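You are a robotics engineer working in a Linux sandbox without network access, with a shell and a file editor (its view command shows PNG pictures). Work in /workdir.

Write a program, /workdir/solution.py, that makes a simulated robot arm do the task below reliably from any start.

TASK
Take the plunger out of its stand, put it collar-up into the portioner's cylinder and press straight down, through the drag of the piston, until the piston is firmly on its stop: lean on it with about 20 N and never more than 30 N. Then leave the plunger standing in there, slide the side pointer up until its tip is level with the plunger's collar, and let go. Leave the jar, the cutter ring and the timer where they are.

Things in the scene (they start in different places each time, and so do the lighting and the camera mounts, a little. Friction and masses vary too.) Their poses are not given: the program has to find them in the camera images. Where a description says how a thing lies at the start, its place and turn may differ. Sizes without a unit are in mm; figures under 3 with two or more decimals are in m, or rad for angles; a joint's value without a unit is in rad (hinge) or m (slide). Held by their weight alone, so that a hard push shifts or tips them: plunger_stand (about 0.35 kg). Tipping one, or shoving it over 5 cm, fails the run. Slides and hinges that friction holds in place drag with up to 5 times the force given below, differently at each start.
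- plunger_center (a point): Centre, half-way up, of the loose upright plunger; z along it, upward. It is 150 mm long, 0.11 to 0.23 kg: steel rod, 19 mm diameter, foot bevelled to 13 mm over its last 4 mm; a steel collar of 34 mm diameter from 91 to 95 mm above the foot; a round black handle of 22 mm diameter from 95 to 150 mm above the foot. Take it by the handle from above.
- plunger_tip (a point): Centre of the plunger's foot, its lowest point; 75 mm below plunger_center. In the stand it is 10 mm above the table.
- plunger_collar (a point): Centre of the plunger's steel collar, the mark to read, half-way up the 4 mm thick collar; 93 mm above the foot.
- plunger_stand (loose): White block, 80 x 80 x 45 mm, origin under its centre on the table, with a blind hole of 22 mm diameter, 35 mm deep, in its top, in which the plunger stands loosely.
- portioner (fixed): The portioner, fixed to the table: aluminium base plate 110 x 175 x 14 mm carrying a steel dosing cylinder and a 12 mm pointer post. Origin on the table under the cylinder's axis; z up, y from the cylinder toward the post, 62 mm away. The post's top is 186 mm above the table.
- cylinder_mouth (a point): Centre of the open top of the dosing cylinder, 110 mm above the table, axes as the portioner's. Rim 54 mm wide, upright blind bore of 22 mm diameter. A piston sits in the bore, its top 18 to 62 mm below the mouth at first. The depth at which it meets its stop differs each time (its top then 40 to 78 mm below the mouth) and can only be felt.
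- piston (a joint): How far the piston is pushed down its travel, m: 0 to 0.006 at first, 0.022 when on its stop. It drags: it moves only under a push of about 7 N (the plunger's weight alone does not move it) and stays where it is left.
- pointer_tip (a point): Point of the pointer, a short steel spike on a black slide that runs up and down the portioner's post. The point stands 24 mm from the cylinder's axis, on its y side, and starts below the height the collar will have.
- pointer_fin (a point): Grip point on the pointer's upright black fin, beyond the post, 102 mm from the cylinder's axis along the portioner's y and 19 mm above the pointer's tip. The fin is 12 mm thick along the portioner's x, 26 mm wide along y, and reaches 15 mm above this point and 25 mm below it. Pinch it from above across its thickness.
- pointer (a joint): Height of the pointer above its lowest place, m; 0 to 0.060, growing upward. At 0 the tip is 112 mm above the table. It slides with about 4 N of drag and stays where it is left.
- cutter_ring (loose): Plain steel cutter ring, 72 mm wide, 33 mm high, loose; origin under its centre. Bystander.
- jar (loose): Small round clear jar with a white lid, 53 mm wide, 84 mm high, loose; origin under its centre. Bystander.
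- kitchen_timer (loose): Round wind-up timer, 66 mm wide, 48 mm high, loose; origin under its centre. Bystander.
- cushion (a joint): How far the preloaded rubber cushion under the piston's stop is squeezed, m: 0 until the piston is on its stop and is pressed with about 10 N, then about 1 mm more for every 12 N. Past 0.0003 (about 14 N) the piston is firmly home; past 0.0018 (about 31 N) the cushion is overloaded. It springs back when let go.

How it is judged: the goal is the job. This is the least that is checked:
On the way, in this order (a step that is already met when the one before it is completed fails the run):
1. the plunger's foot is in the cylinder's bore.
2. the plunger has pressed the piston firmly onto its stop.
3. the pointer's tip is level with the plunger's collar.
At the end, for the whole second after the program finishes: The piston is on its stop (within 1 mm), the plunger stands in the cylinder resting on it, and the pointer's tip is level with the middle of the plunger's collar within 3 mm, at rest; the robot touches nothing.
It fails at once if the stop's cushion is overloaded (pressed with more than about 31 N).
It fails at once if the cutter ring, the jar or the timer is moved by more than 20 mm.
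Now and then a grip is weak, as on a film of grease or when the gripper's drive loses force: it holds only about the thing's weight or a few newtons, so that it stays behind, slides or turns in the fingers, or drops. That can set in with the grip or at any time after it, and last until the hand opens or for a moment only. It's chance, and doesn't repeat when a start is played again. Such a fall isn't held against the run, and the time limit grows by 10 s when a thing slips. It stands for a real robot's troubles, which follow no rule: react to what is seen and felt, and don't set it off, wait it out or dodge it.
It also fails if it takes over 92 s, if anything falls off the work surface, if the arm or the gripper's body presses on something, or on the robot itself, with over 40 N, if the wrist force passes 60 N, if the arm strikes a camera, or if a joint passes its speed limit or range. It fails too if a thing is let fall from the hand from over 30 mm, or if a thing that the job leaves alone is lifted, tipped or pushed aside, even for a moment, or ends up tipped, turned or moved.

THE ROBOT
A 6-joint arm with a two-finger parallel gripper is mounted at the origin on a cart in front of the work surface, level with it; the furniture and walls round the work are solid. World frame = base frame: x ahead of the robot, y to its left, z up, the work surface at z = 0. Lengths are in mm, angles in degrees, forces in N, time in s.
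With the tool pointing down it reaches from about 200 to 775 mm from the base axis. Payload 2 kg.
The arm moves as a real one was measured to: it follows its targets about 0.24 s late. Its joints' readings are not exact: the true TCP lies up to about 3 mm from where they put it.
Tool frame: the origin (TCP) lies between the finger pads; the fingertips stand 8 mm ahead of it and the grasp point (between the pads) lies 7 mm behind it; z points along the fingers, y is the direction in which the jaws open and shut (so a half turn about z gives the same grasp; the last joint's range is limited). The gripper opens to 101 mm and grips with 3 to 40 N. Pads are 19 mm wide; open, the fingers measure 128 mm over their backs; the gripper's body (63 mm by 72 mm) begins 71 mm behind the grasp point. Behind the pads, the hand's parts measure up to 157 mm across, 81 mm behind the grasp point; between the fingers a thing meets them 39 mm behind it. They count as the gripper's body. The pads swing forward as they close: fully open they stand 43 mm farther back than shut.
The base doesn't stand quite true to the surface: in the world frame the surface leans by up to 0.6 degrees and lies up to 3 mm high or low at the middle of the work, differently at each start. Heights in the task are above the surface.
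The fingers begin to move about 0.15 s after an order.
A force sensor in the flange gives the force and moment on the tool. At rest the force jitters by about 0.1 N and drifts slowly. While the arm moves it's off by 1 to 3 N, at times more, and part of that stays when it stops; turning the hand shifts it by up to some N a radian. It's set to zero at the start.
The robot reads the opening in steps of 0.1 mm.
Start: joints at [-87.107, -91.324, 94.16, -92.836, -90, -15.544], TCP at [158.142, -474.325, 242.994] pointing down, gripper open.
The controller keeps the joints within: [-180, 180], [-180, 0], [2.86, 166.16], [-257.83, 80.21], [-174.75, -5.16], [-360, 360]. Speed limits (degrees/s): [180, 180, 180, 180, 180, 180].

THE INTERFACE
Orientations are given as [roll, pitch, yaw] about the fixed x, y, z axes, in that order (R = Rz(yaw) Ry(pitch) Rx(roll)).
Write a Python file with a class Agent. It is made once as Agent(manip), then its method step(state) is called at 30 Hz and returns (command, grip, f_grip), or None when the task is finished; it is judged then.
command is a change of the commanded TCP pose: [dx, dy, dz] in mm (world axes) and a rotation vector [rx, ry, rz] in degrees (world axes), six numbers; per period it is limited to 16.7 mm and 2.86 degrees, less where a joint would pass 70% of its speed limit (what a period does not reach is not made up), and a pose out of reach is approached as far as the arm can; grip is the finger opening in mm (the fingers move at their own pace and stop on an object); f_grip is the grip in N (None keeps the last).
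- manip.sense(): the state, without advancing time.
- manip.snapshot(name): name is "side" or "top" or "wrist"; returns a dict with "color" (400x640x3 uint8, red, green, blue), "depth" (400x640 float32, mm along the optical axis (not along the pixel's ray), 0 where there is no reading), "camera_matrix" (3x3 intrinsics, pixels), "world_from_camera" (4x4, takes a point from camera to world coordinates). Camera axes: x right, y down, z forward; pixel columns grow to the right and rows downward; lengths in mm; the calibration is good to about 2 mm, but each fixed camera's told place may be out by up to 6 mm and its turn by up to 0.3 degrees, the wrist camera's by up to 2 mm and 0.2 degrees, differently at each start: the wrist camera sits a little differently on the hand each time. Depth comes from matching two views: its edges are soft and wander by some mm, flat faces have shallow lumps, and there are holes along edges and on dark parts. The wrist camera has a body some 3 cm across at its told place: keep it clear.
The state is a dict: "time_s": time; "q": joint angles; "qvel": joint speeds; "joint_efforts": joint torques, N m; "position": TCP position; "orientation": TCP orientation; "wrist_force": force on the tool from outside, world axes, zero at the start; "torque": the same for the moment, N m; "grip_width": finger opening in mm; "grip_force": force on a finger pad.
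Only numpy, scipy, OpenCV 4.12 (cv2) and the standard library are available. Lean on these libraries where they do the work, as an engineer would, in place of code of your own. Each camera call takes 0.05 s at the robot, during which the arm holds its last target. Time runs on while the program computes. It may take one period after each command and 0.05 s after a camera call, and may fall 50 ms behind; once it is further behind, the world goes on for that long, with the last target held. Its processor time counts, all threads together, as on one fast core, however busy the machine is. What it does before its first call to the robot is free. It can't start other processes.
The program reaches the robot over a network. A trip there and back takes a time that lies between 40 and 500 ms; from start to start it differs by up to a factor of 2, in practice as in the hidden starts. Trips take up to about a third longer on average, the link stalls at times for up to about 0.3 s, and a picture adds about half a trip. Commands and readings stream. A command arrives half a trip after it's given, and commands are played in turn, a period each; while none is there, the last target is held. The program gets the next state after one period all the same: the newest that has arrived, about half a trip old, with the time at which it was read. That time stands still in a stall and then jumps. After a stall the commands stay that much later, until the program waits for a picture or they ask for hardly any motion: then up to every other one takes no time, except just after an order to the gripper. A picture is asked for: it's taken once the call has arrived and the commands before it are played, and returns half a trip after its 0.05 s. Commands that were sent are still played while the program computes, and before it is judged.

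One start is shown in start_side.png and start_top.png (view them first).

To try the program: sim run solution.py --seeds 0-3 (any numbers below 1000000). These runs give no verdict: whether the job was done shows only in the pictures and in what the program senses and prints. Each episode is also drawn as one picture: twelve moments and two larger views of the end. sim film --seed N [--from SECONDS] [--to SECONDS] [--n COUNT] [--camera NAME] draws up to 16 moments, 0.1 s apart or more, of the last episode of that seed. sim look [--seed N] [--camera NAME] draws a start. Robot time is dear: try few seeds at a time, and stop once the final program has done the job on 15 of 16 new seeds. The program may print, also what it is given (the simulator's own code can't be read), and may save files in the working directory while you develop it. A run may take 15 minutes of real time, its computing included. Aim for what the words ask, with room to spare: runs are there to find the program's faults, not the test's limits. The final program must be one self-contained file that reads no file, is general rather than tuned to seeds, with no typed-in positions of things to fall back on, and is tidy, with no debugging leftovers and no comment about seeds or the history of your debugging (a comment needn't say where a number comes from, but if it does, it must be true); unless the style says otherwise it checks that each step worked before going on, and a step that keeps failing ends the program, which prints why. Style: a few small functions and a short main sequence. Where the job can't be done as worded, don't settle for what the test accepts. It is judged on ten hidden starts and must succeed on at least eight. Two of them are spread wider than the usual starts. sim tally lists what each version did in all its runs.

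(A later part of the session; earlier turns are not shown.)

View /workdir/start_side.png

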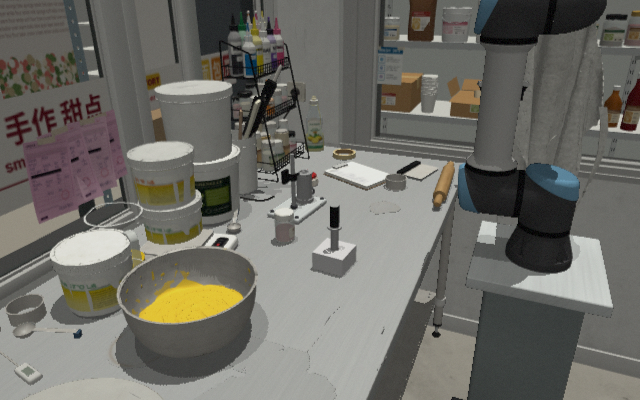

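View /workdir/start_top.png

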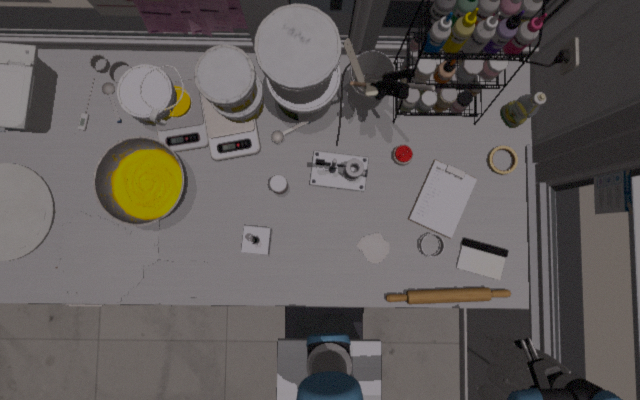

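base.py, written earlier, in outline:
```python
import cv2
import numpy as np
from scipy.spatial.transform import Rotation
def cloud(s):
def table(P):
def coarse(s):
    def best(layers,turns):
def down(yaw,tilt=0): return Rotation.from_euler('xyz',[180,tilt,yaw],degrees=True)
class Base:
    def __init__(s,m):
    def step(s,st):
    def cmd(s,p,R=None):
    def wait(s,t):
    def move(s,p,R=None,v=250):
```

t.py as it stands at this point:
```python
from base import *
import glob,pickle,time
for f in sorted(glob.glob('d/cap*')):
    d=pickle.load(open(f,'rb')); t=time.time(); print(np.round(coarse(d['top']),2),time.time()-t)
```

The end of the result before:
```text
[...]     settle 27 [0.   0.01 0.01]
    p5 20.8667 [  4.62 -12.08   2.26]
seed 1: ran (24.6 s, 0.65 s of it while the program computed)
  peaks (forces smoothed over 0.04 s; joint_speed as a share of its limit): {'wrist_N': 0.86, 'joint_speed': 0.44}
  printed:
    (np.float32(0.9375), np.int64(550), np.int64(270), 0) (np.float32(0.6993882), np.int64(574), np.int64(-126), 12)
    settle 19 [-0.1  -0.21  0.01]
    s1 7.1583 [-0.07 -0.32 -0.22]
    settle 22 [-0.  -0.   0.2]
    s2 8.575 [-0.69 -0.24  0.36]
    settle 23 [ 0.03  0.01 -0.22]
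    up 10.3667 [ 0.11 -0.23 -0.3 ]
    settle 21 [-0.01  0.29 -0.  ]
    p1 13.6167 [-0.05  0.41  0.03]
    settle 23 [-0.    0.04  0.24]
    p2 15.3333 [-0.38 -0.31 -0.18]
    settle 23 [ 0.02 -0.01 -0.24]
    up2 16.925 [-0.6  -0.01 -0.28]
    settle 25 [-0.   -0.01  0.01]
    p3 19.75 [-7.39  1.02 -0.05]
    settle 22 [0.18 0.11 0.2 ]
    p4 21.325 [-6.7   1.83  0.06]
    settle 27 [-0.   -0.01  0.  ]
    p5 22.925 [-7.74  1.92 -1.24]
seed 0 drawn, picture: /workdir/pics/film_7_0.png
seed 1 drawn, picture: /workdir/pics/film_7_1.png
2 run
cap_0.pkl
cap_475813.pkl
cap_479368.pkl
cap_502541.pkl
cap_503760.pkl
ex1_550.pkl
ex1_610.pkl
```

```bash
cd /workdir; cat > v.py <<'E'
from base import *
import pickle,sys
d=pickle.load(open(sys.argv[1],'rb')); o=[]
for n in sys.argv[3:]:
  z=cloud(d[n])[...,2]
  c=cv2.applyColorMap(np.clip((np.nan_to_num(z)+10)/220*255,0,255).astype('u1'),cv2.COLORMAP_TURBO); c[np.isnan(z)]=0
  o.append(np.hstack([d[n]['color'][...,::-1],c]))
cv2.imwrite(sys.argv[2],np.vstack(o))
E
python3 v.py d/ex1_610.pkl m.png s1 s2 p1 p2; python3 v.py d/ex1_610.pkl m2.png p3 p4 p5
```

View /workdir/m.png

View /workdir/m2.png

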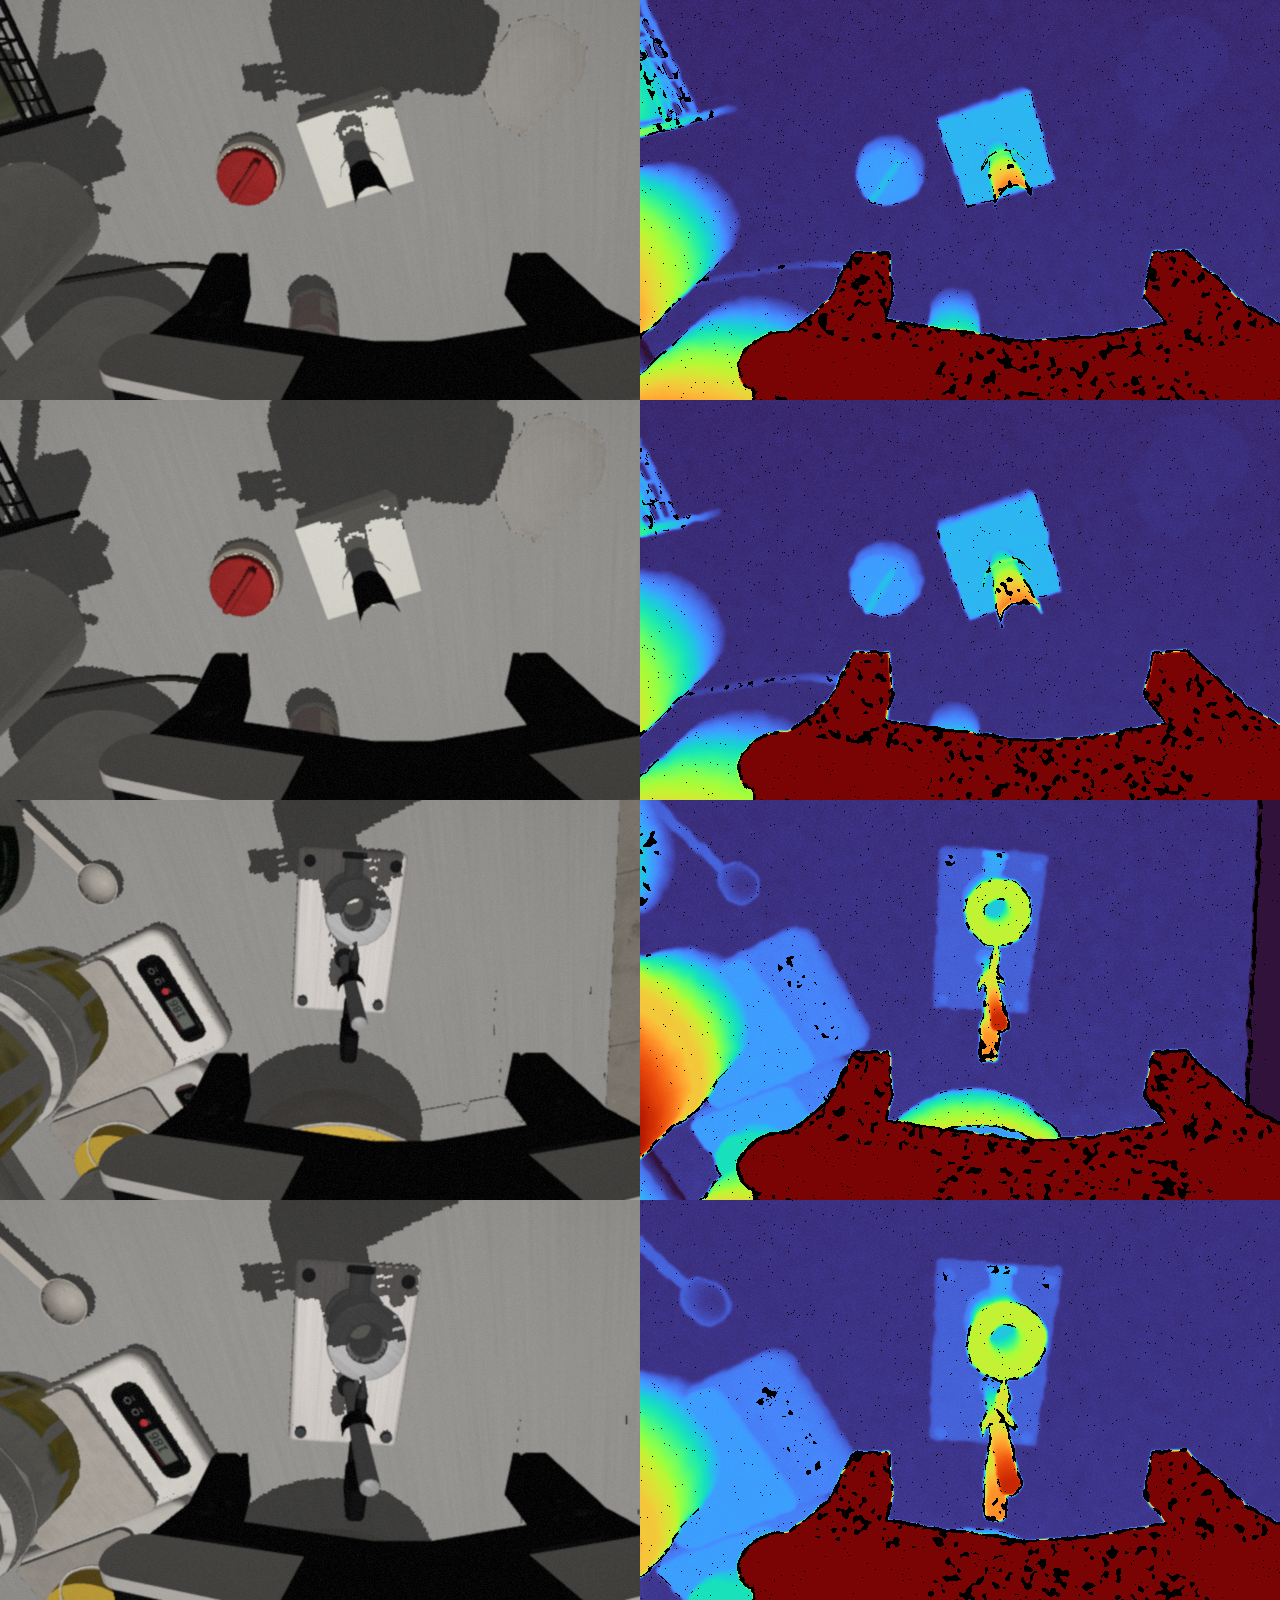

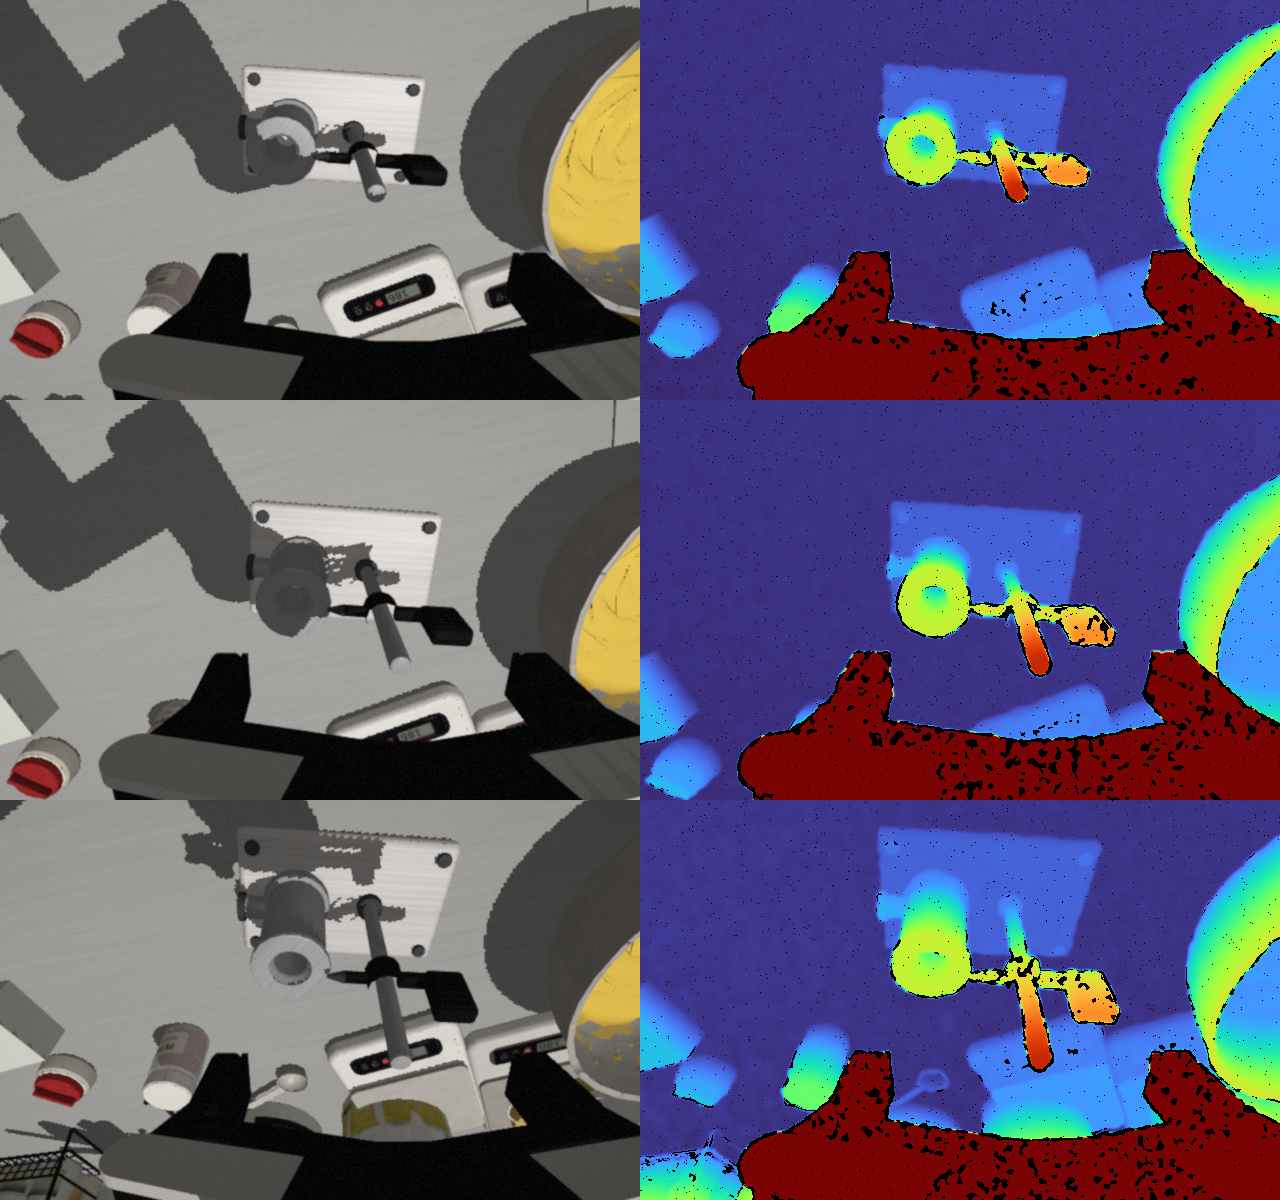

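```bash
cd /workdir; cat > t.py <<'E'
from base import *
import pickle
o=[]
for f in ('610','550'):
  d=pickle.load(open(f'd/ex1_{f}.pkl','rb')); r=[]
  for n,sl in (('s2',np.s_[80:240,280:440]),('p2',np.s_[80:330,240:490]),('p5',np.s_[50:300,240:490])):
    r.append(cv2.resize((255*(d[n]['color'][sl][...,::-1]/255.)**.6).astype('u1'),(520,520),interpolation=cv2.INTER_CUBIC))
  o.append(np.hstack(r))
  for n in ('s1','s2','p1','p2','p3','p4','p5'):
    P=cloud(d[n]).reshape(-1,3); c0=np.array((d['st'] if n[0]=='s' else d['po'])[1:3],float)
    r=np.linalg.norm(P[:,:2]-c0,axis=1); t=table(P[(r<160)]); tz=t@np.r_[c0,1]
    h=45 if n[0]=='s' else 110
    k=(r<(65 if n[0]=='s' else 34))&(abs(P[:,2]-tz-h)<3)
    Q=P[k]
    print(f,n,'table',t[:2].round(4),tz.round(2),'top',(np.median(Q[:,2])-tz).round(2),Q[:,2].std().round(2),Q[:,:2].mean(0).round(1),np.round(np.hstack(cv2.minAreaRect(Q[:,:2].astype('f4'))),1))
cv2.imwrite('m.png',np.vstack(o))
o=[]
for f in ('610','550'):
  d=pickle.load(open(f'd/ex1_{f}.pkl','rb')); r=[]
  for n in ('s2','p2','p4','p5'):
    P=cloud(d[n]).reshape(-1,3); c0=np.array((d['st'] if n[0]=='s' else d['po'])[1:3],float); th=np.radians(d['po'][3])
    k=np.isfinite(P[:,0]); P=P[k]; col=d[n]['color'].reshape(-1,3)[k]
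    x=(P[:,:2]-c0)@[np.cos(th),np.sin(th)]; y=(P[:,:2]-c0)@[-np.sin(th),np.cos(th)]
    im=np.full((800,400,3),255,'u1'); k=(abs(x)<30)&(y>-30)&(y<128)&(P[:,2]>40)&(P[:,2]<195)
    im[(490-P[k,2]*2.5).astype(int),((y[k]+30)*2.5).astype(int)]=col[k]
    k&=P[:,2]>100
    im[(600+x[k]*2.5).astype(int),((y[k]+30)*2.5).astype(int)]=col[k]
    r.append(im[:700])
  o.append(np.hstack(r))
cv2.imwrite('m2.png',np.vstack(o))
E
python3 t.py
```

View /workdir/m.png

View /workdir/m2.png

```text
610 s1 table [0.0001 0.0072] -2.07 top 45.54 0.92 [ 601.6 -115.5] [ 601.1 -107.9   79.4   82.4    6.6]
610 s2 table [-0.0001  0.0074] -1.88 top 45.55 0.88 [ 601.4 -115.3] [ 600.3 -104.1   80.3   88.9    6.4]
610 p1 table [0.0014 0.0057] -0.52 top 110.77 1.13 [529.4 242.9] [528.7 243.8  49.5  51.7  32.6]
610 p2 table [0.0019 0.0059] -0.17 top 110.85 1.14 [529.3 242.7] [529.2 243.9  51.4  52.7  33.8]
610 p3 table [-0.0006  0.0029] -0.16 top 110.84 1.16 [529.7 242.7] [530.7 242.9  51.2  53.   24.4]
610 p4 table [-0.0007  0.0031] -0.1 top 110.84 1.14 [529.9 242.9] [531.5 242.2  52.2  54.5  24.5]
610 p5 table [-0.0023 -0.0016] 0.6 top 110.81 1.18 [527.8 243. ] [530.6 243.   54.1  56.4  14.8]
550 s1 table [-0.0085  0.0002] -0.67 top 45.17 0.94 [552.9 258.5] [550.7 265.2  79.4  81.5   5.9]
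550 s2 table [-0.0088  0.0002] -0.77 top 45.24 0.91 [553.1 257.5] [549.8 266.6  79.5  84.8   6.2]
550 p1 table [-0.011  0.002] -0.37 top 109.58 0.95 [ 580.7 -131.8] [ 582.1 -127.    59.5   49.9   71.4]
550 p2 table [-0.0112  0.0023] -0.55 top 109.6 0.91 [ 580.3 -132.5] [ 581.7 -127.    59.9   51.2   71.9]
550 p3 table [-0.0095  0.0002] -0.51 top 109.79 0.93 [ 579.  -132.4] [ 575.9 -128.7   49.9   61.1   48.5]
550 p4 table [-0.01    0.0008] -0.62 top 109.54 0.91 [ 577.6 -132.7] [ 581.3 -128.1   60.3   52.3   69.4]
550 p5 table [-0.0086 -0.0036] -0.44 top 109.8 0.98 [ 576.1 -132.9] [ 580.7 -128.3   61.1   52.2   64.3]
```

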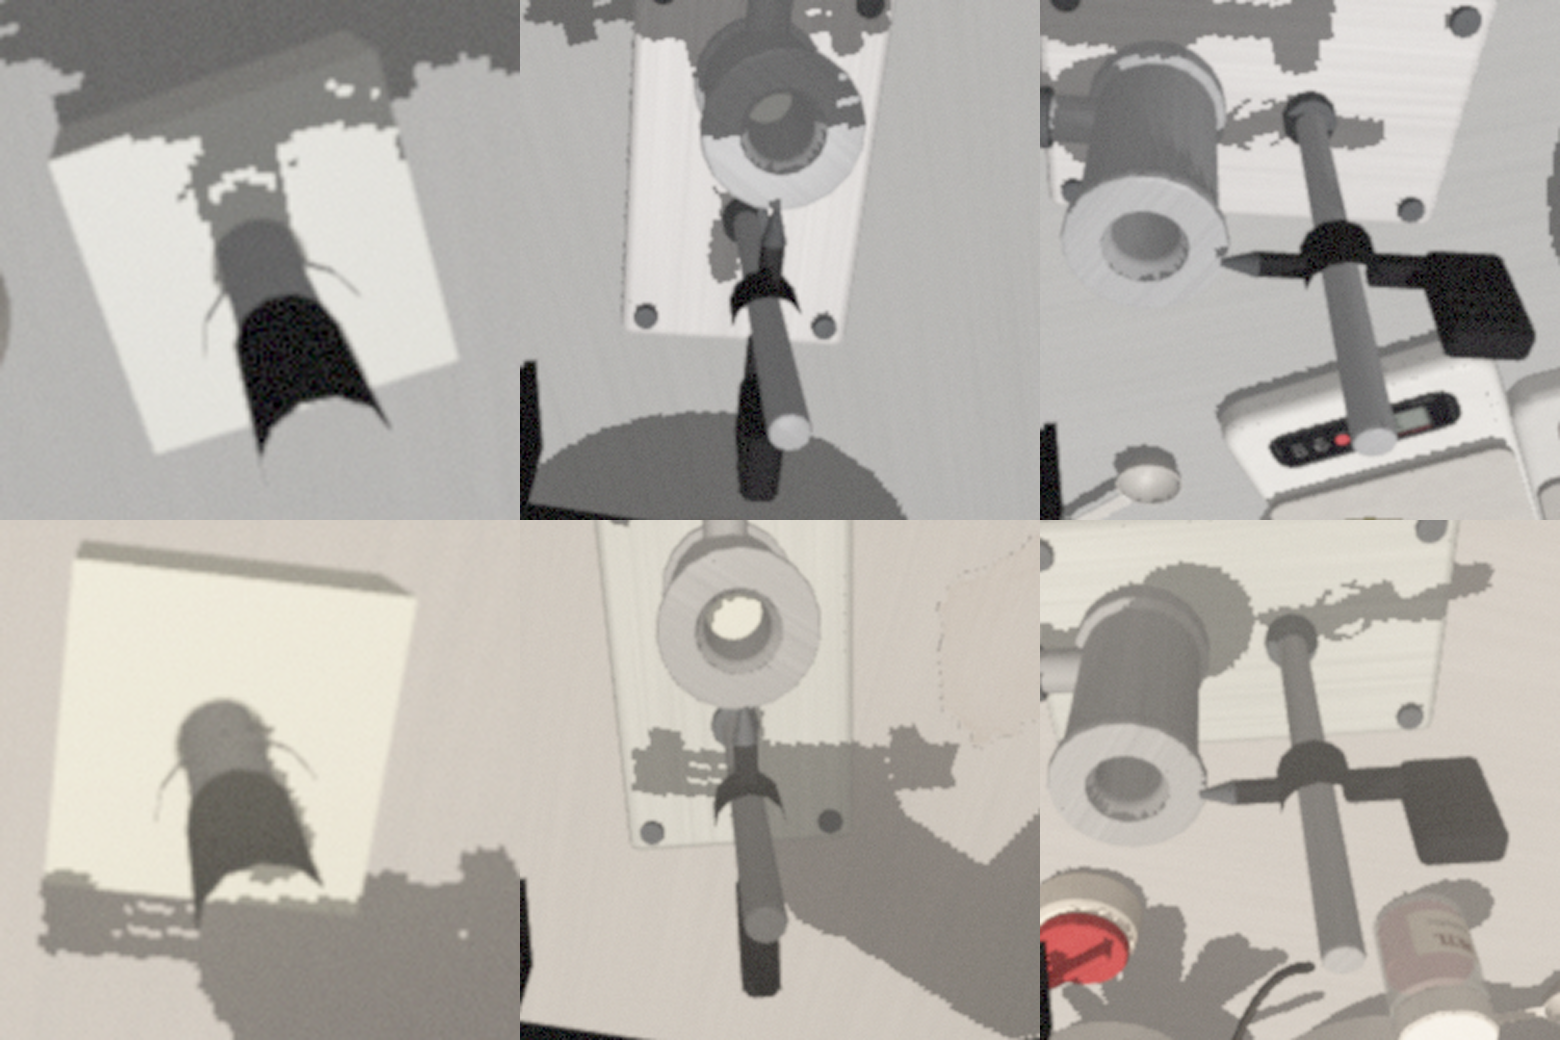

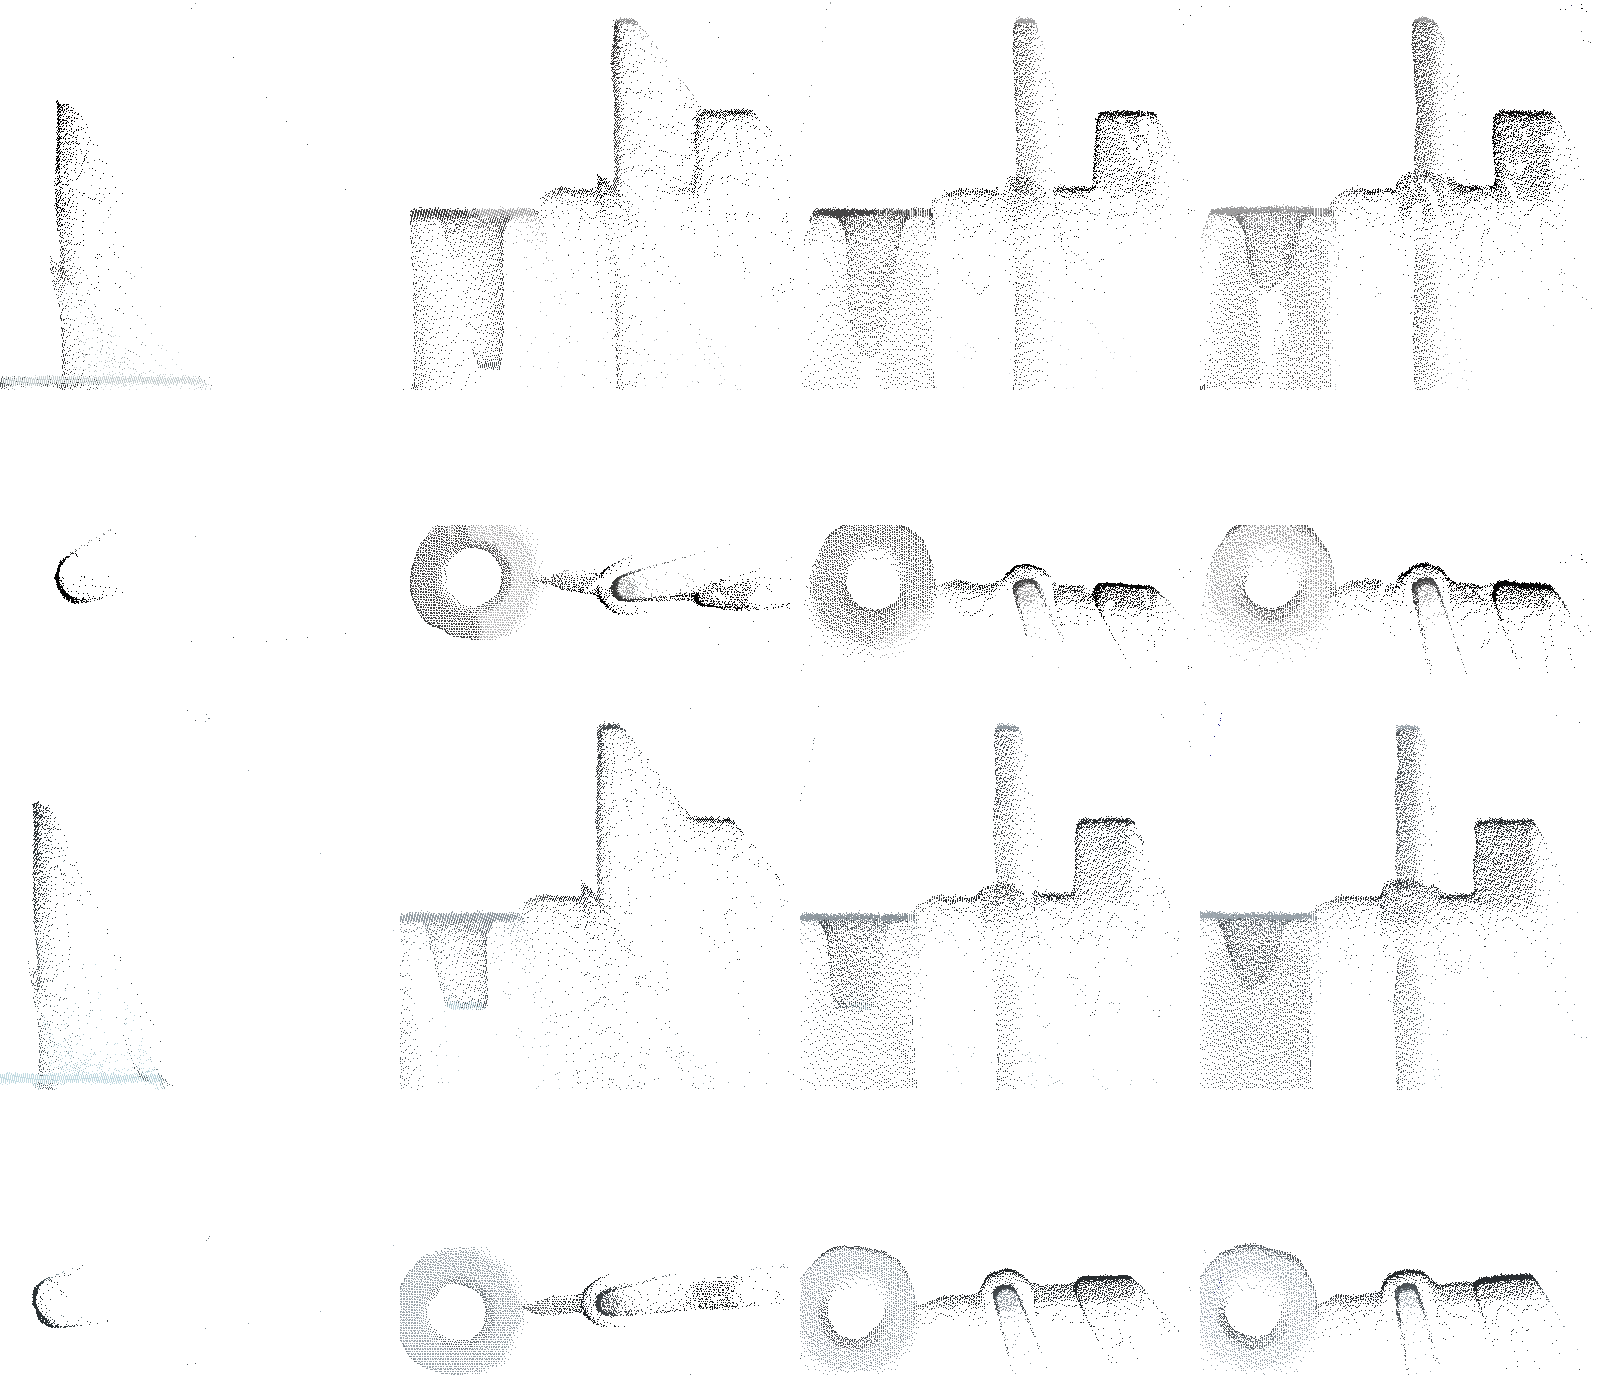

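```bash
cd /workdir; cat > solution.py <<'E'
"""Press the portioner's piston home with the plunger, then set the pointer to the collar.

Lengths are in mm, forces in N. The motion routines are generators that yield one
command per control period.
"""
from dataclasses import dataclass

import cv2
import numpy as np
from scipy.optimize import least_squares
from scipy.spatial.transform import Rotation

cv2.setNumThreads(1)

PERIOD = 1 / 30
X, Y, Z = np.eye(3)

# Plunger: radii, and heights above its foot.
ROD_R, HANDLE_R = 9.5, 11.0
COLLAR, HANDLE_START, LENGTH = 93.0, 95.0, 150.0
HOLD = 115.0                      # where the TCP holds it
STAND_H, FOOT_IN_STAND = 45.0, 10.0

# Portioner: y from the cylinder's axis, heights above the table.
MOUTH_H, RIM_R, BORE_R = 110.0, 27.0, 11.0
POST_Y, POST_H, FIN_Y = 62.0, 186.0, 102.0
FIN_TOP = 34.0                    # the fin's top above the pointer's tip
FIN_HOLD = 12.0                   # the TCP above the pointer's tip while it holds the fin
MIN_STROKE = 16.0                 # the piston moves at least this far before its stop
CUSHION_RATE, CUSHION_PRELOAD = 12.0, 10.0

OPEN, GRIP_FORCE = 101.0, 40.0
CRUISE_H = 270.0                  # TCP height that clears the things in the work area
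TRIES = 3


class StepFailed(Exception):
    """A step did not work; the message says why."""


def require(condition, why):
    if not condition:
        raise StepFailed(why)


def unit(v):
    return v / np.linalg.norm(v)


def turn_between(a, b):
    """The shortest rotation that takes direction a to direction b."""
    return Rotation.align_vectors([b], [a])[0]


@dataclass
class Frame:
    origin: np.ndarray
    turn: Rotation

    def to_world(self, x=0.0, y=0.0, z=0.0):
        return self.origin + self.turn.apply([x, y, z])

    def to_local(self, points):
        return (points - self.origin) @ self.turn.as_matrix()

    @property
    def up(self):
        return self.turn.apply(Z)

    @property
    def hand(self):
        """Tool orientation: pointing down, jaws along x, the camera on the -y side."""
        return self.turn * Rotation.from_euler("xyz", [180, 0, -90], degrees=True)


def upright_frame(origin, up, yaw):
    return Frame(origin, turn_between(Z, up) * Rotation.from_euler("z", yaw))


# ---------------------------------------------------------------- vision

class View:
    """One picture, with its depth as a cloud of world points."""

    def __init__(self, shot):
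        self.K, pose = shot["camera_matrix"], shot["world_from_camera"]
        self.axes, self.eye = pose[:3, :3], pose[:3, 3]
        self.gray = cv2.cvtColor(shot["color"], cv2.COLOR_RGB2GRAY).astype(np.float32)
        v, u = np.nonzero(shot["depth"] > 0)
        rays = np.c_[u, v, np.ones(len(u))] @ (self.axes @ np.linalg.inv(self.K)).T
        self.points = self.eye + rays * shot["depth"][v, u, None]

    def near(self, place, radius):
        offset = self.points[:, :2] - place[:2]
        return self.points[np.einsum("ij,ij->i", offset, offset) < radius ** 2]

    def brightness(self, points):
        """Log brightness of the picture at a 2-D array of world points."""
        pixels = (points - self.eye) @ self.axes @ self.K.T
        pixels = (pixels[..., :2] / pixels[..., 2:]).astype(np.float32)
        return np.log(cv2.remap(self.gray, pixels, None, cv2.INTER_LINEAR) + 30)


def fit_table(points):
    """The table as (a, b, c) in z = a x + b y + c."""
    points = points[np.abs(points[:, 2]) < 25][::7]
    require(len(points) > 100, "the table is not in view")
    rows = np.c_[points[:, :2], np.ones(len(points))]
    plane = np.array([0, 0, np.median(points[:, 2])])
    for band in (10, 6, 4, 3):
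        on = np.abs(rows @ plane - points[:, 2]) < band
        plane = np.linalg.lstsq(rows[on], points[on, 2], rcond=None)[0]
    return plane


def table_frame(view, place, yaw):
    """A frame on the table under a place."""
    a, b, c = fit_table(view.near(place, 170))
    x, y = place[:2]
    return upright_frame(np.array([x, y, a * x + b * y + c]), unit(np.array([-a, -b, 1])), yaw)


def match_shape(heights, cell, layers, yaws):
    """Best (score, cell index, yaw) of a shape given as layers of (low, high, outline)."""
    grid = np.mgrid[-25:26, -25:26] * cell
    bands = [((heights > low) & (heights < high)).astype(np.float32) for low, high, _ in layers]
    matches = []
    for yaw in np.radians(yaws):
        x = np.cos(yaw) * grid[0] + np.sin(yaw) * grid[1]
        y = np.cos(yaw) * grid[1] - np.sin(yaw) * grid[0]
        masks = [outline(x, y).astype(np.float32) for _, _, outline in layers]
        score = np.mean([cv2.filter2D(band, -1, mask / mask.sum(), borderType=cv2.BORDER_CONSTANT)
                         for band, mask in zip(bands, masks)], axis=0)
        matches.append((score.max(), np.unravel_index(score.argmax(), score.shape), yaw))
    return max(matches)


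def between(value, low, high):
    return (value > low) & (value < high)


STAND_SHAPE = [
    (35, 56, lambda x, y: (np.maximum(abs(x), abs(y)) < 38) & (np.hypot(x, y) > 16)),
    (-10, 22, lambda x, y: between(np.maximum(abs(x), abs(y)), 46, 58))]
PORTIONER_SHAPE = [
    (95, 122, lambda x, y: between(np.hypot(x, y), 12, 26)),
    (8, 21, lambda x, y: between(abs(x), 30, 52) & between(y, -45, 115)),
    (60, 200, lambda x, y: (abs(x) < 6) & between(y, 35, 112))]


def survey(view):
    """Rough frames of the stand and the portioner, from a height map of the arm's reach."""
    cell, corner, size = 5.0, np.array([200.0, -550.0]), (116, 220)
    index = np.floor((view.points[:, :2] - corner) / cell).astype(int)
    inside = np.all((index >= 0) & (index < size), axis=1)
    points, index = view.points[inside], index[inside]
    plane = fit_table(points)
    heights = np.full(size, -np.inf)
    np.maximum.at(heights, tuple(index.T), points[:, 2] - points[:, :2] @ plane[:2] - plane[2])
    frames = []
    for name, shape, yaws in (("stand", STAND_SHAPE, range(0, 90, 10)),
                              ("portioner", PORTIONER_SHAPE, range(-180, 180, 8))):
        score, place, yaw = match_shape(heights, cell, shape, yaws)
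        require(score > 0.5, f"the {name} is not in the top picture")
        frames.append(upright_frame(np.r_[corner + (np.array(place) + 0.5) * cell, 0], Z, yaw))
    return frames


def flat_face(points, what):
    """The points of the best-filled level face among points in an upright frame."""
    require(len(points) > 30, f"{what} is not in view")
    heights = np.sort(points[:, 2])
    level = heights[np.argmax(np.searchsorted(heights, heights + 2) - np.arange(len(heights)))] + 1
    return points[np.abs(points[:, 2] - level) < 1.5]


def face_middle(face):
    return np.r_[np.percentile(face[:, :2], [3, 97], axis=0).mean(axis=0), np.median(face[:, 2])]


def centre_on_rim(view, mouth):
    """Refine the mouth's centre by laying the rim's two circles on the picture's edges."""
    angles = np.linspace(0, 2 * np.pi, 72, endpoint=False)
    ring = mouth.turn.apply(np.c_[np.cos(angles), np.sin(angles), 0 * angles])
    shifts = np.mgrid[-4:4.1:0.25, -4:4.1:0.25, 0:1].reshape(3, -1).T
    centres = (mouth.origin + mouth.turn.apply(shifts))[:, None]
    score = sum(np.tanh(8 * np.abs(view.brightness(centres + (r + 0.5) * ring)
                                   - view.brightness(centres + (r - 0.5) * ring))).sum(axis=1)
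                for r in (RIM_R, BORE_R + 2))
    return centres[score.argmax(), 0]


def find_mouth(view, rough):
    """The portioner's frame, with its origin in the cylinder's mouth."""
    yaw = rough.turn.as_euler("xyz")[2]
    table = table_frame(view, rough.origin, yaw)
    p = table.to_local(view.near(rough.origin, 110))
    rim = flat_face(p[(np.hypot(*p.T[:2]) < 45) & (abs(p[:, 2] - MOUTH_H) < 4)], "the rim")
    middle = face_middle(rim[np.hypot(*(rim - np.median(rim, axis=0)).T[:2]) < RIM_R + 2])
    post = flat_face(p[(abs(p[:, 2] - POST_H) < 5) & (np.hypot(p[:, 0], p[:, 1] - POST_Y) < 35)], "the post")
    centre = centre_on_rim(view, Frame(table.to_world(*middle), table.turn))
    dx, dy, _ = face_middle(post) - table.to_local(centre)
    require(abs(np.hypot(dx, dy) - POST_Y) < 5, "the post is not where the portioner has it")
    return upright_frame(centre, table.up, yaw - np.arctan2(dx, dy))


def find_piston(view, mouth):
    """Height of the piston's top in the mouth's frame."""
    p = mouth.to_local(view.near(mouth.origin, 20))
    top = flat_face(p[(np.hypot(*p.T[:2]) < BORE_R - 3) & between(p[:, 2], -70, -12)], "the piston")
    return np.median(top[:, 2])


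def find_pointer(view, mouth):
    """The fin's x and the height of the pointer's tip, in the mouth's frame."""
    p = mouth.to_local(view.near(mouth.to_world(y=FIN_Y), 30))
    on_fin = (abs(p[:, 0]) < 12) & (abs(p[:, 1] - FIN_Y) < 11) & between(p[:, 2], 30, 102)
    x, _, top = face_middle(flat_face(p[on_fin], "the pointer's fin"))
    return x, top - FIN_TOP


def fit_plunger_axis(view, guess, reach):
    """Fit the rod's and the handle's near wall to the points within reach of a guessed axis."""
    p = guess.to_local(view.near(guess.to_world(z=LENGTH / 2), 60))
    p = p[between(p[:, 2], 40, 68) | between(p[:, 2], 8, 40) | between(p[:, 2], 80, 88) | between(p[:, 2], 100, 140)]
    return p
E
cat > t.py <<'E'
from solution import *
import pickle,glob,time
for f in sorted(glob.glob('d/cap*')):
    d=pickle.load(open(f,'rb')); t=time.time(); print([ (a.origin,a.turn.as_euler('xyz',degrees=True)[2].round()) for a in survey(View(d['top']))],time.time()-t)
o=[]
for f in ('610','550'):
  d=pickle.load(open(f'd/ex1_{f}.pkl','rb')); st,po=survey(View(d['top'])); r=[]
  for n in ('p1','p2','p3','p4','p5'):
    t=time.time(); v=View(d[n]); m=find_mouth(v,po)
    try: pi=find_piston(v,m)
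    except StepFailed: pi=0
    print(f,n,m.origin.round(2),m.turn.as_euler('xyz',degrees=True).round(2),round(pi,1),np.round(find_pointer(v,m),2),round(time.time()-t,2))
    g=np.mgrid[-32:32:.2,-32:32:.2,0:1][...,0].transpose(1,2,0); im=np.exp(v.brightness(m.origin+g@m.turn.as_matrix().T))-30
    im=cv2.cvtColor(np.clip(im*1.2,0,255).astype('u1'),8)
    for a in range(0,360,20):
      for rr in (27,13,11): cv2.circle(im,(int(160+5*rr*np.cos(np.radians(a))),int(160+5*rr*np.sin(np.radians(a)))),1,(0,0,255))
    r.append(im)
  o.append(np.hstack(r))
cv2.imwrite('m.png',np.vstack(o))
E
python3 t.py
```

View /workdir/m.png

```text
[(array([ 607.5, -112.5,    0. ]), np.float64(10.0)), (array([537.5, 242.5,   0. ]), np.float64(-12.0))] 2.711174249649048
[(array([577.5, -47.5,   0. ]), np.float64(80.0)), (array([482.5, 157.5,   0. ]), np.float64(-12.0))] 2.7043700218200684
[(array([517.5, 242.5,   0. ]), np.float64(70.0)), (array([ 512.5, -112.5,    0. ]), np.float64(4.0))] 2.502922296524048
[(array([ 627.5, -137.5,    0. ]), np.float64(70.0)), (array([557.5, 102.5,   0. ]), np.float64(-12.0))] 2.285787343978882
[(array([547.5, 272.5,   0. ]), np.float64(0.0)), (array([ 572.5, -127.5,    0. ]), np.float64(12.0))] 2.5116209983825684
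610 p1 [529.85 244.83 110.38] [  0.33   0.   -16.15] -60.6 [-0.13  5.63] 0.21
610 p2 [529.62 244.42 110.83] [  0.34  -0.   -15.56] -61.0 [0.47 5.4 ] 0.17
610 p3 [531.19 241.98 110.8 ] [  0.15   0.08 -15.48] -60.8 [-0.15  5.18] 0.17
610 p4 [530.37 242.14 110.87] [  0.15   0.08 -16.11] 0 [-0.7   5.25] 0.2
610 p5 [530.84 240.83 111.54] [ -0.15   0.09 -15.08] 0 [-0.02  5.24] 0.19
550 p1 [ 581.08 -131.52  109.31] [ 0.26  0.56 16.68] -35.8 [0.81 3.98] 0.16
550 p2 [ 581.23 -129.75  109.13] [ 0.3   0.56 17.12] -35.4 [0.48 4.19] 0.24
550 p3 [ 581.47 -133.66  109.3 ] [ 0.2   0.5  17.94] -35.6 [1.82 3.92] 0.16
550 p4 [ 580.6  -133.49  108.94] [ 0.2   0.52 17.46] -35.3 [0.56 4.12] 0.16
550 p5 [ 580.24 -134.    109.41] [-0.05  0.53 17.68] 0 [0.85 3.81] 0.18
```

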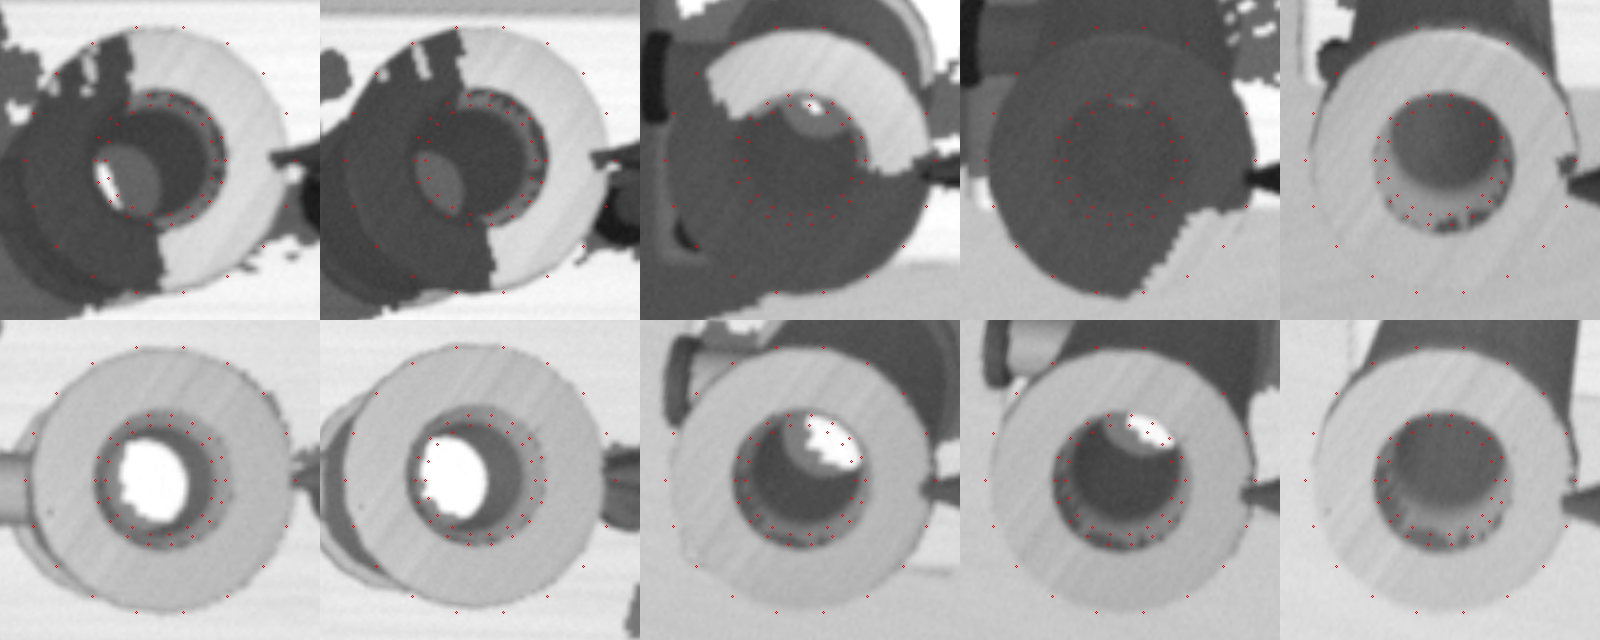

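```bash
cd /workdir; python3 - <<'E'
s=open('solution.py').read()
s=s[:s.index('def fit_plunger_axis')]
s=s.replace("MOUTH_H, RIM_R, BORE_R = 110.0, 27.0, 11.0","MOUTH_H, RIM_R, CHAMFER_R, BORE_R = 110.0, 26.6, 14.0, 11.0")
s=s.replace("""                for r in (RIM_R, BORE_R + 2))
""","""                for r in (RIM_R, CHAMFER_R))
    score -= np.sum(shifts ** 2, axis=1)          # in deep shadow, stay with the depth
""")
s+='''def fit_plunger_axis(view, guess, reach):
    """Fit the plunger's near wall to the points within reach of a guessed frame at its foot."""
    p = guess.to_local(view.near(guess.to_world(z=LENGTH / 2), 60))
    on_handle = between(p[:, 2], HANDLE_START + 5, LENGTH - 8)
    on_rod = between(p[:, 2], 40, COLLAR - 8)
    radius = np.where(on_handle, HANDLE_R, ROD_R)
    facing = p[:, :2] @ unit(guess.to_local(view.eye)[:2])
    keep = (on_handle | on_rod) & (np.hypot(*p.T[:2]) < radius + reach) & (facing > 0.6 * radius - reach + 2)
    require(np.sum(keep & on_handle) > 40 and np.sum(keep & on_rod) > 40, "the plunger is not in view")
    p, radius = p[keep], radius[keep]

    def off_wall(q):
        return np.hypot(*(p[:, :2] - q[:2] - p[:, 2:] / LENGTH * q[2:]).T) - radius

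    q = least_squares(off_wall, np.zeros(4), loss="cauchy", f_scale=0.5).x
    lean = turn_between(Z, unit(np.r_[q[2:], LENGTH]))
    return Frame(guess.to_world(*q[:2]), guess.turn * lean)


def find_handle_start(view, plunger):
    """Height, in the plunger's frame, at which its near wall turns from steel to black."""
    step, span = 0.25, 32
    heights = np.arange(HANDLE_START - 35, HANDLE_START + 35, step)
    eye = plunger.to_local(view.eye)
    angles = np.arctan2(eye[1], eye[0]) + np.linspace(-0.7, 0.7, 21)
    wall = HANDLE_R * np.c_[np.cos(angles), np.sin(angles), 0 * angles] + heights[:, None, None] * Z
    profile = np.exp(view.brightness(plunger.origin + wall @ plunger.turn.as_matrix().T)).mean(axis=1)
    darkening = np.convolve(np.log(profile), np.r_[-np.ones(span), np.ones(span)] / span, "valid")
    require(darkening.max() > 0.12, "the plunger's handle is not in view")
    edge = darkening.argmax() + span
    window = profile[edge - span // 2:edge + span // 2]
    light, dark = window[:4].mean(), window[-4:].mean()
    return heights[edge - span // 2] + step * (np.sum((window - dark) / (light - dark)) - 0.5)


def find_plunger(view, guess):
    """The plunger's frame: origin at its foot, z along it."""
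    plunger = fit_plunger_axis(view, fit_plunger_axis(view, guess, 12), 4)
    for _ in range(2):
        plunger = Frame(plunger.to_world(z=find_handle_start(view, plunger) - HANDLE_START), plunger.turn)
        plunger = fit_plunger_axis(view, plunger, 2)
    return plunger


def find_stand(view, rough, hand):
    """An upright frame on the floor of the stand's hole."""
    table = table_frame(view, rough.origin, 0)
    p = table.to_local(view.near(rough.origin, 70))
    top = flat_face(p[abs(p[:, 2] - STAND_H) < 4], "the stand")
    top = top[np.hypot(*(top - np.median(top, axis=0)).T[:2]) < 62]
    x, y, z = face_middle(top)
    return Frame(table.to_world(x, y, z - STAND_H + FOOT_IN_STAND), hand)
'''
open('solution.py','w').write(s)
E
cat > t.py <<'E'
from solution import *
import pickle,glob,time
for f in ('610','550'):
  d=pickle.load(open(f'd/ex1_{f}.pkl','rb')); st,po=survey(View(d['top'])); r=[]
  for n in ('p1','p2','p3','p4','p5'):
    m=find_mouth(View(d[n]),po);print(f,n,m.origin.round(2),m.turn.as_euler('xyz',degrees=True).round(2))
  for n in ('s1','s2','up'):
    t=time.time(); v=View(d[n]); s=find_stand(v,st,m.turn); p=find_plunger(v,s)
    print(n,s.origin.round(2),p.origin.round(2),p.to_world(z=115).round(2),np.degrees(s.turn.inv().apply(p.up)[:2]).round(2),time.time()-t)
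E
python3 t.py
```

```text
610 p1 [529.8  244.58 110.38] [  0.33   0.   -16.13]
610 p2 [529.21 243.69 110.83] [  0.34  -0.   -15.75]
610 p3 [531.08 241.49 110.8 ] [  0.15   0.08 -15.45]
610 p4 [531.56 241.88 110.87] [  0.15   0.08 -14.98]
610 p5 [531.33 241.23 111.54] [ -0.14   0.09 -14.73]
s1 [ 601.36 -109.61    8.55] [ 600.77 -107.03   10.09] [ 601.05 -108.34  125.08] [ 0.21 -0.74] 0.1526494026184082
s2 [ 601.06 -109.69    8.74] [ 599.74 -107.74    9.97] [ 601.31 -108.09  124.96] [ 0.71 -0.12] 0.2817678451538086
up [ 601.5  -109.09    8.2 ] [ 600.97 -109.43   11.61] [ 601.62 -108.15  126.6 ] [0.06 0.55] 0.13205504417419434
550 p1 [ 580.68 -130.84  109.31] [ 0.26  0.56 16.51]
550 p2 [ 580.46 -130.95  109.13] [ 0.29  0.57 16.1 ]
550 p3 [ 580.88 -133.28  109.31] [ 0.19  0.5  17.52]
550 p4 [ 580.49 -133.    108.94] [ 0.2   0.52 17.51]
550 p5 [ 580.21 -133.5   109.41] [-0.05  0.53 17.79]
s1 [550.87 263.15   9.55] [551.71 264.13  11.14] [551.09 264.76 126.14] [-0.73  0.34] 0.19244050979614258
s2 [550.72 263.04   9.5 ] [550.29 264.6   10.01] [551.22 264.86 125.  ] [-0.05 -0.07] 0.22286748886108398
up [550.42 263.57   9.71] [550.24 263.45   9.58] [551.11 265.54 124.56] [0.2  0.81] 0.21490693092346191
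```

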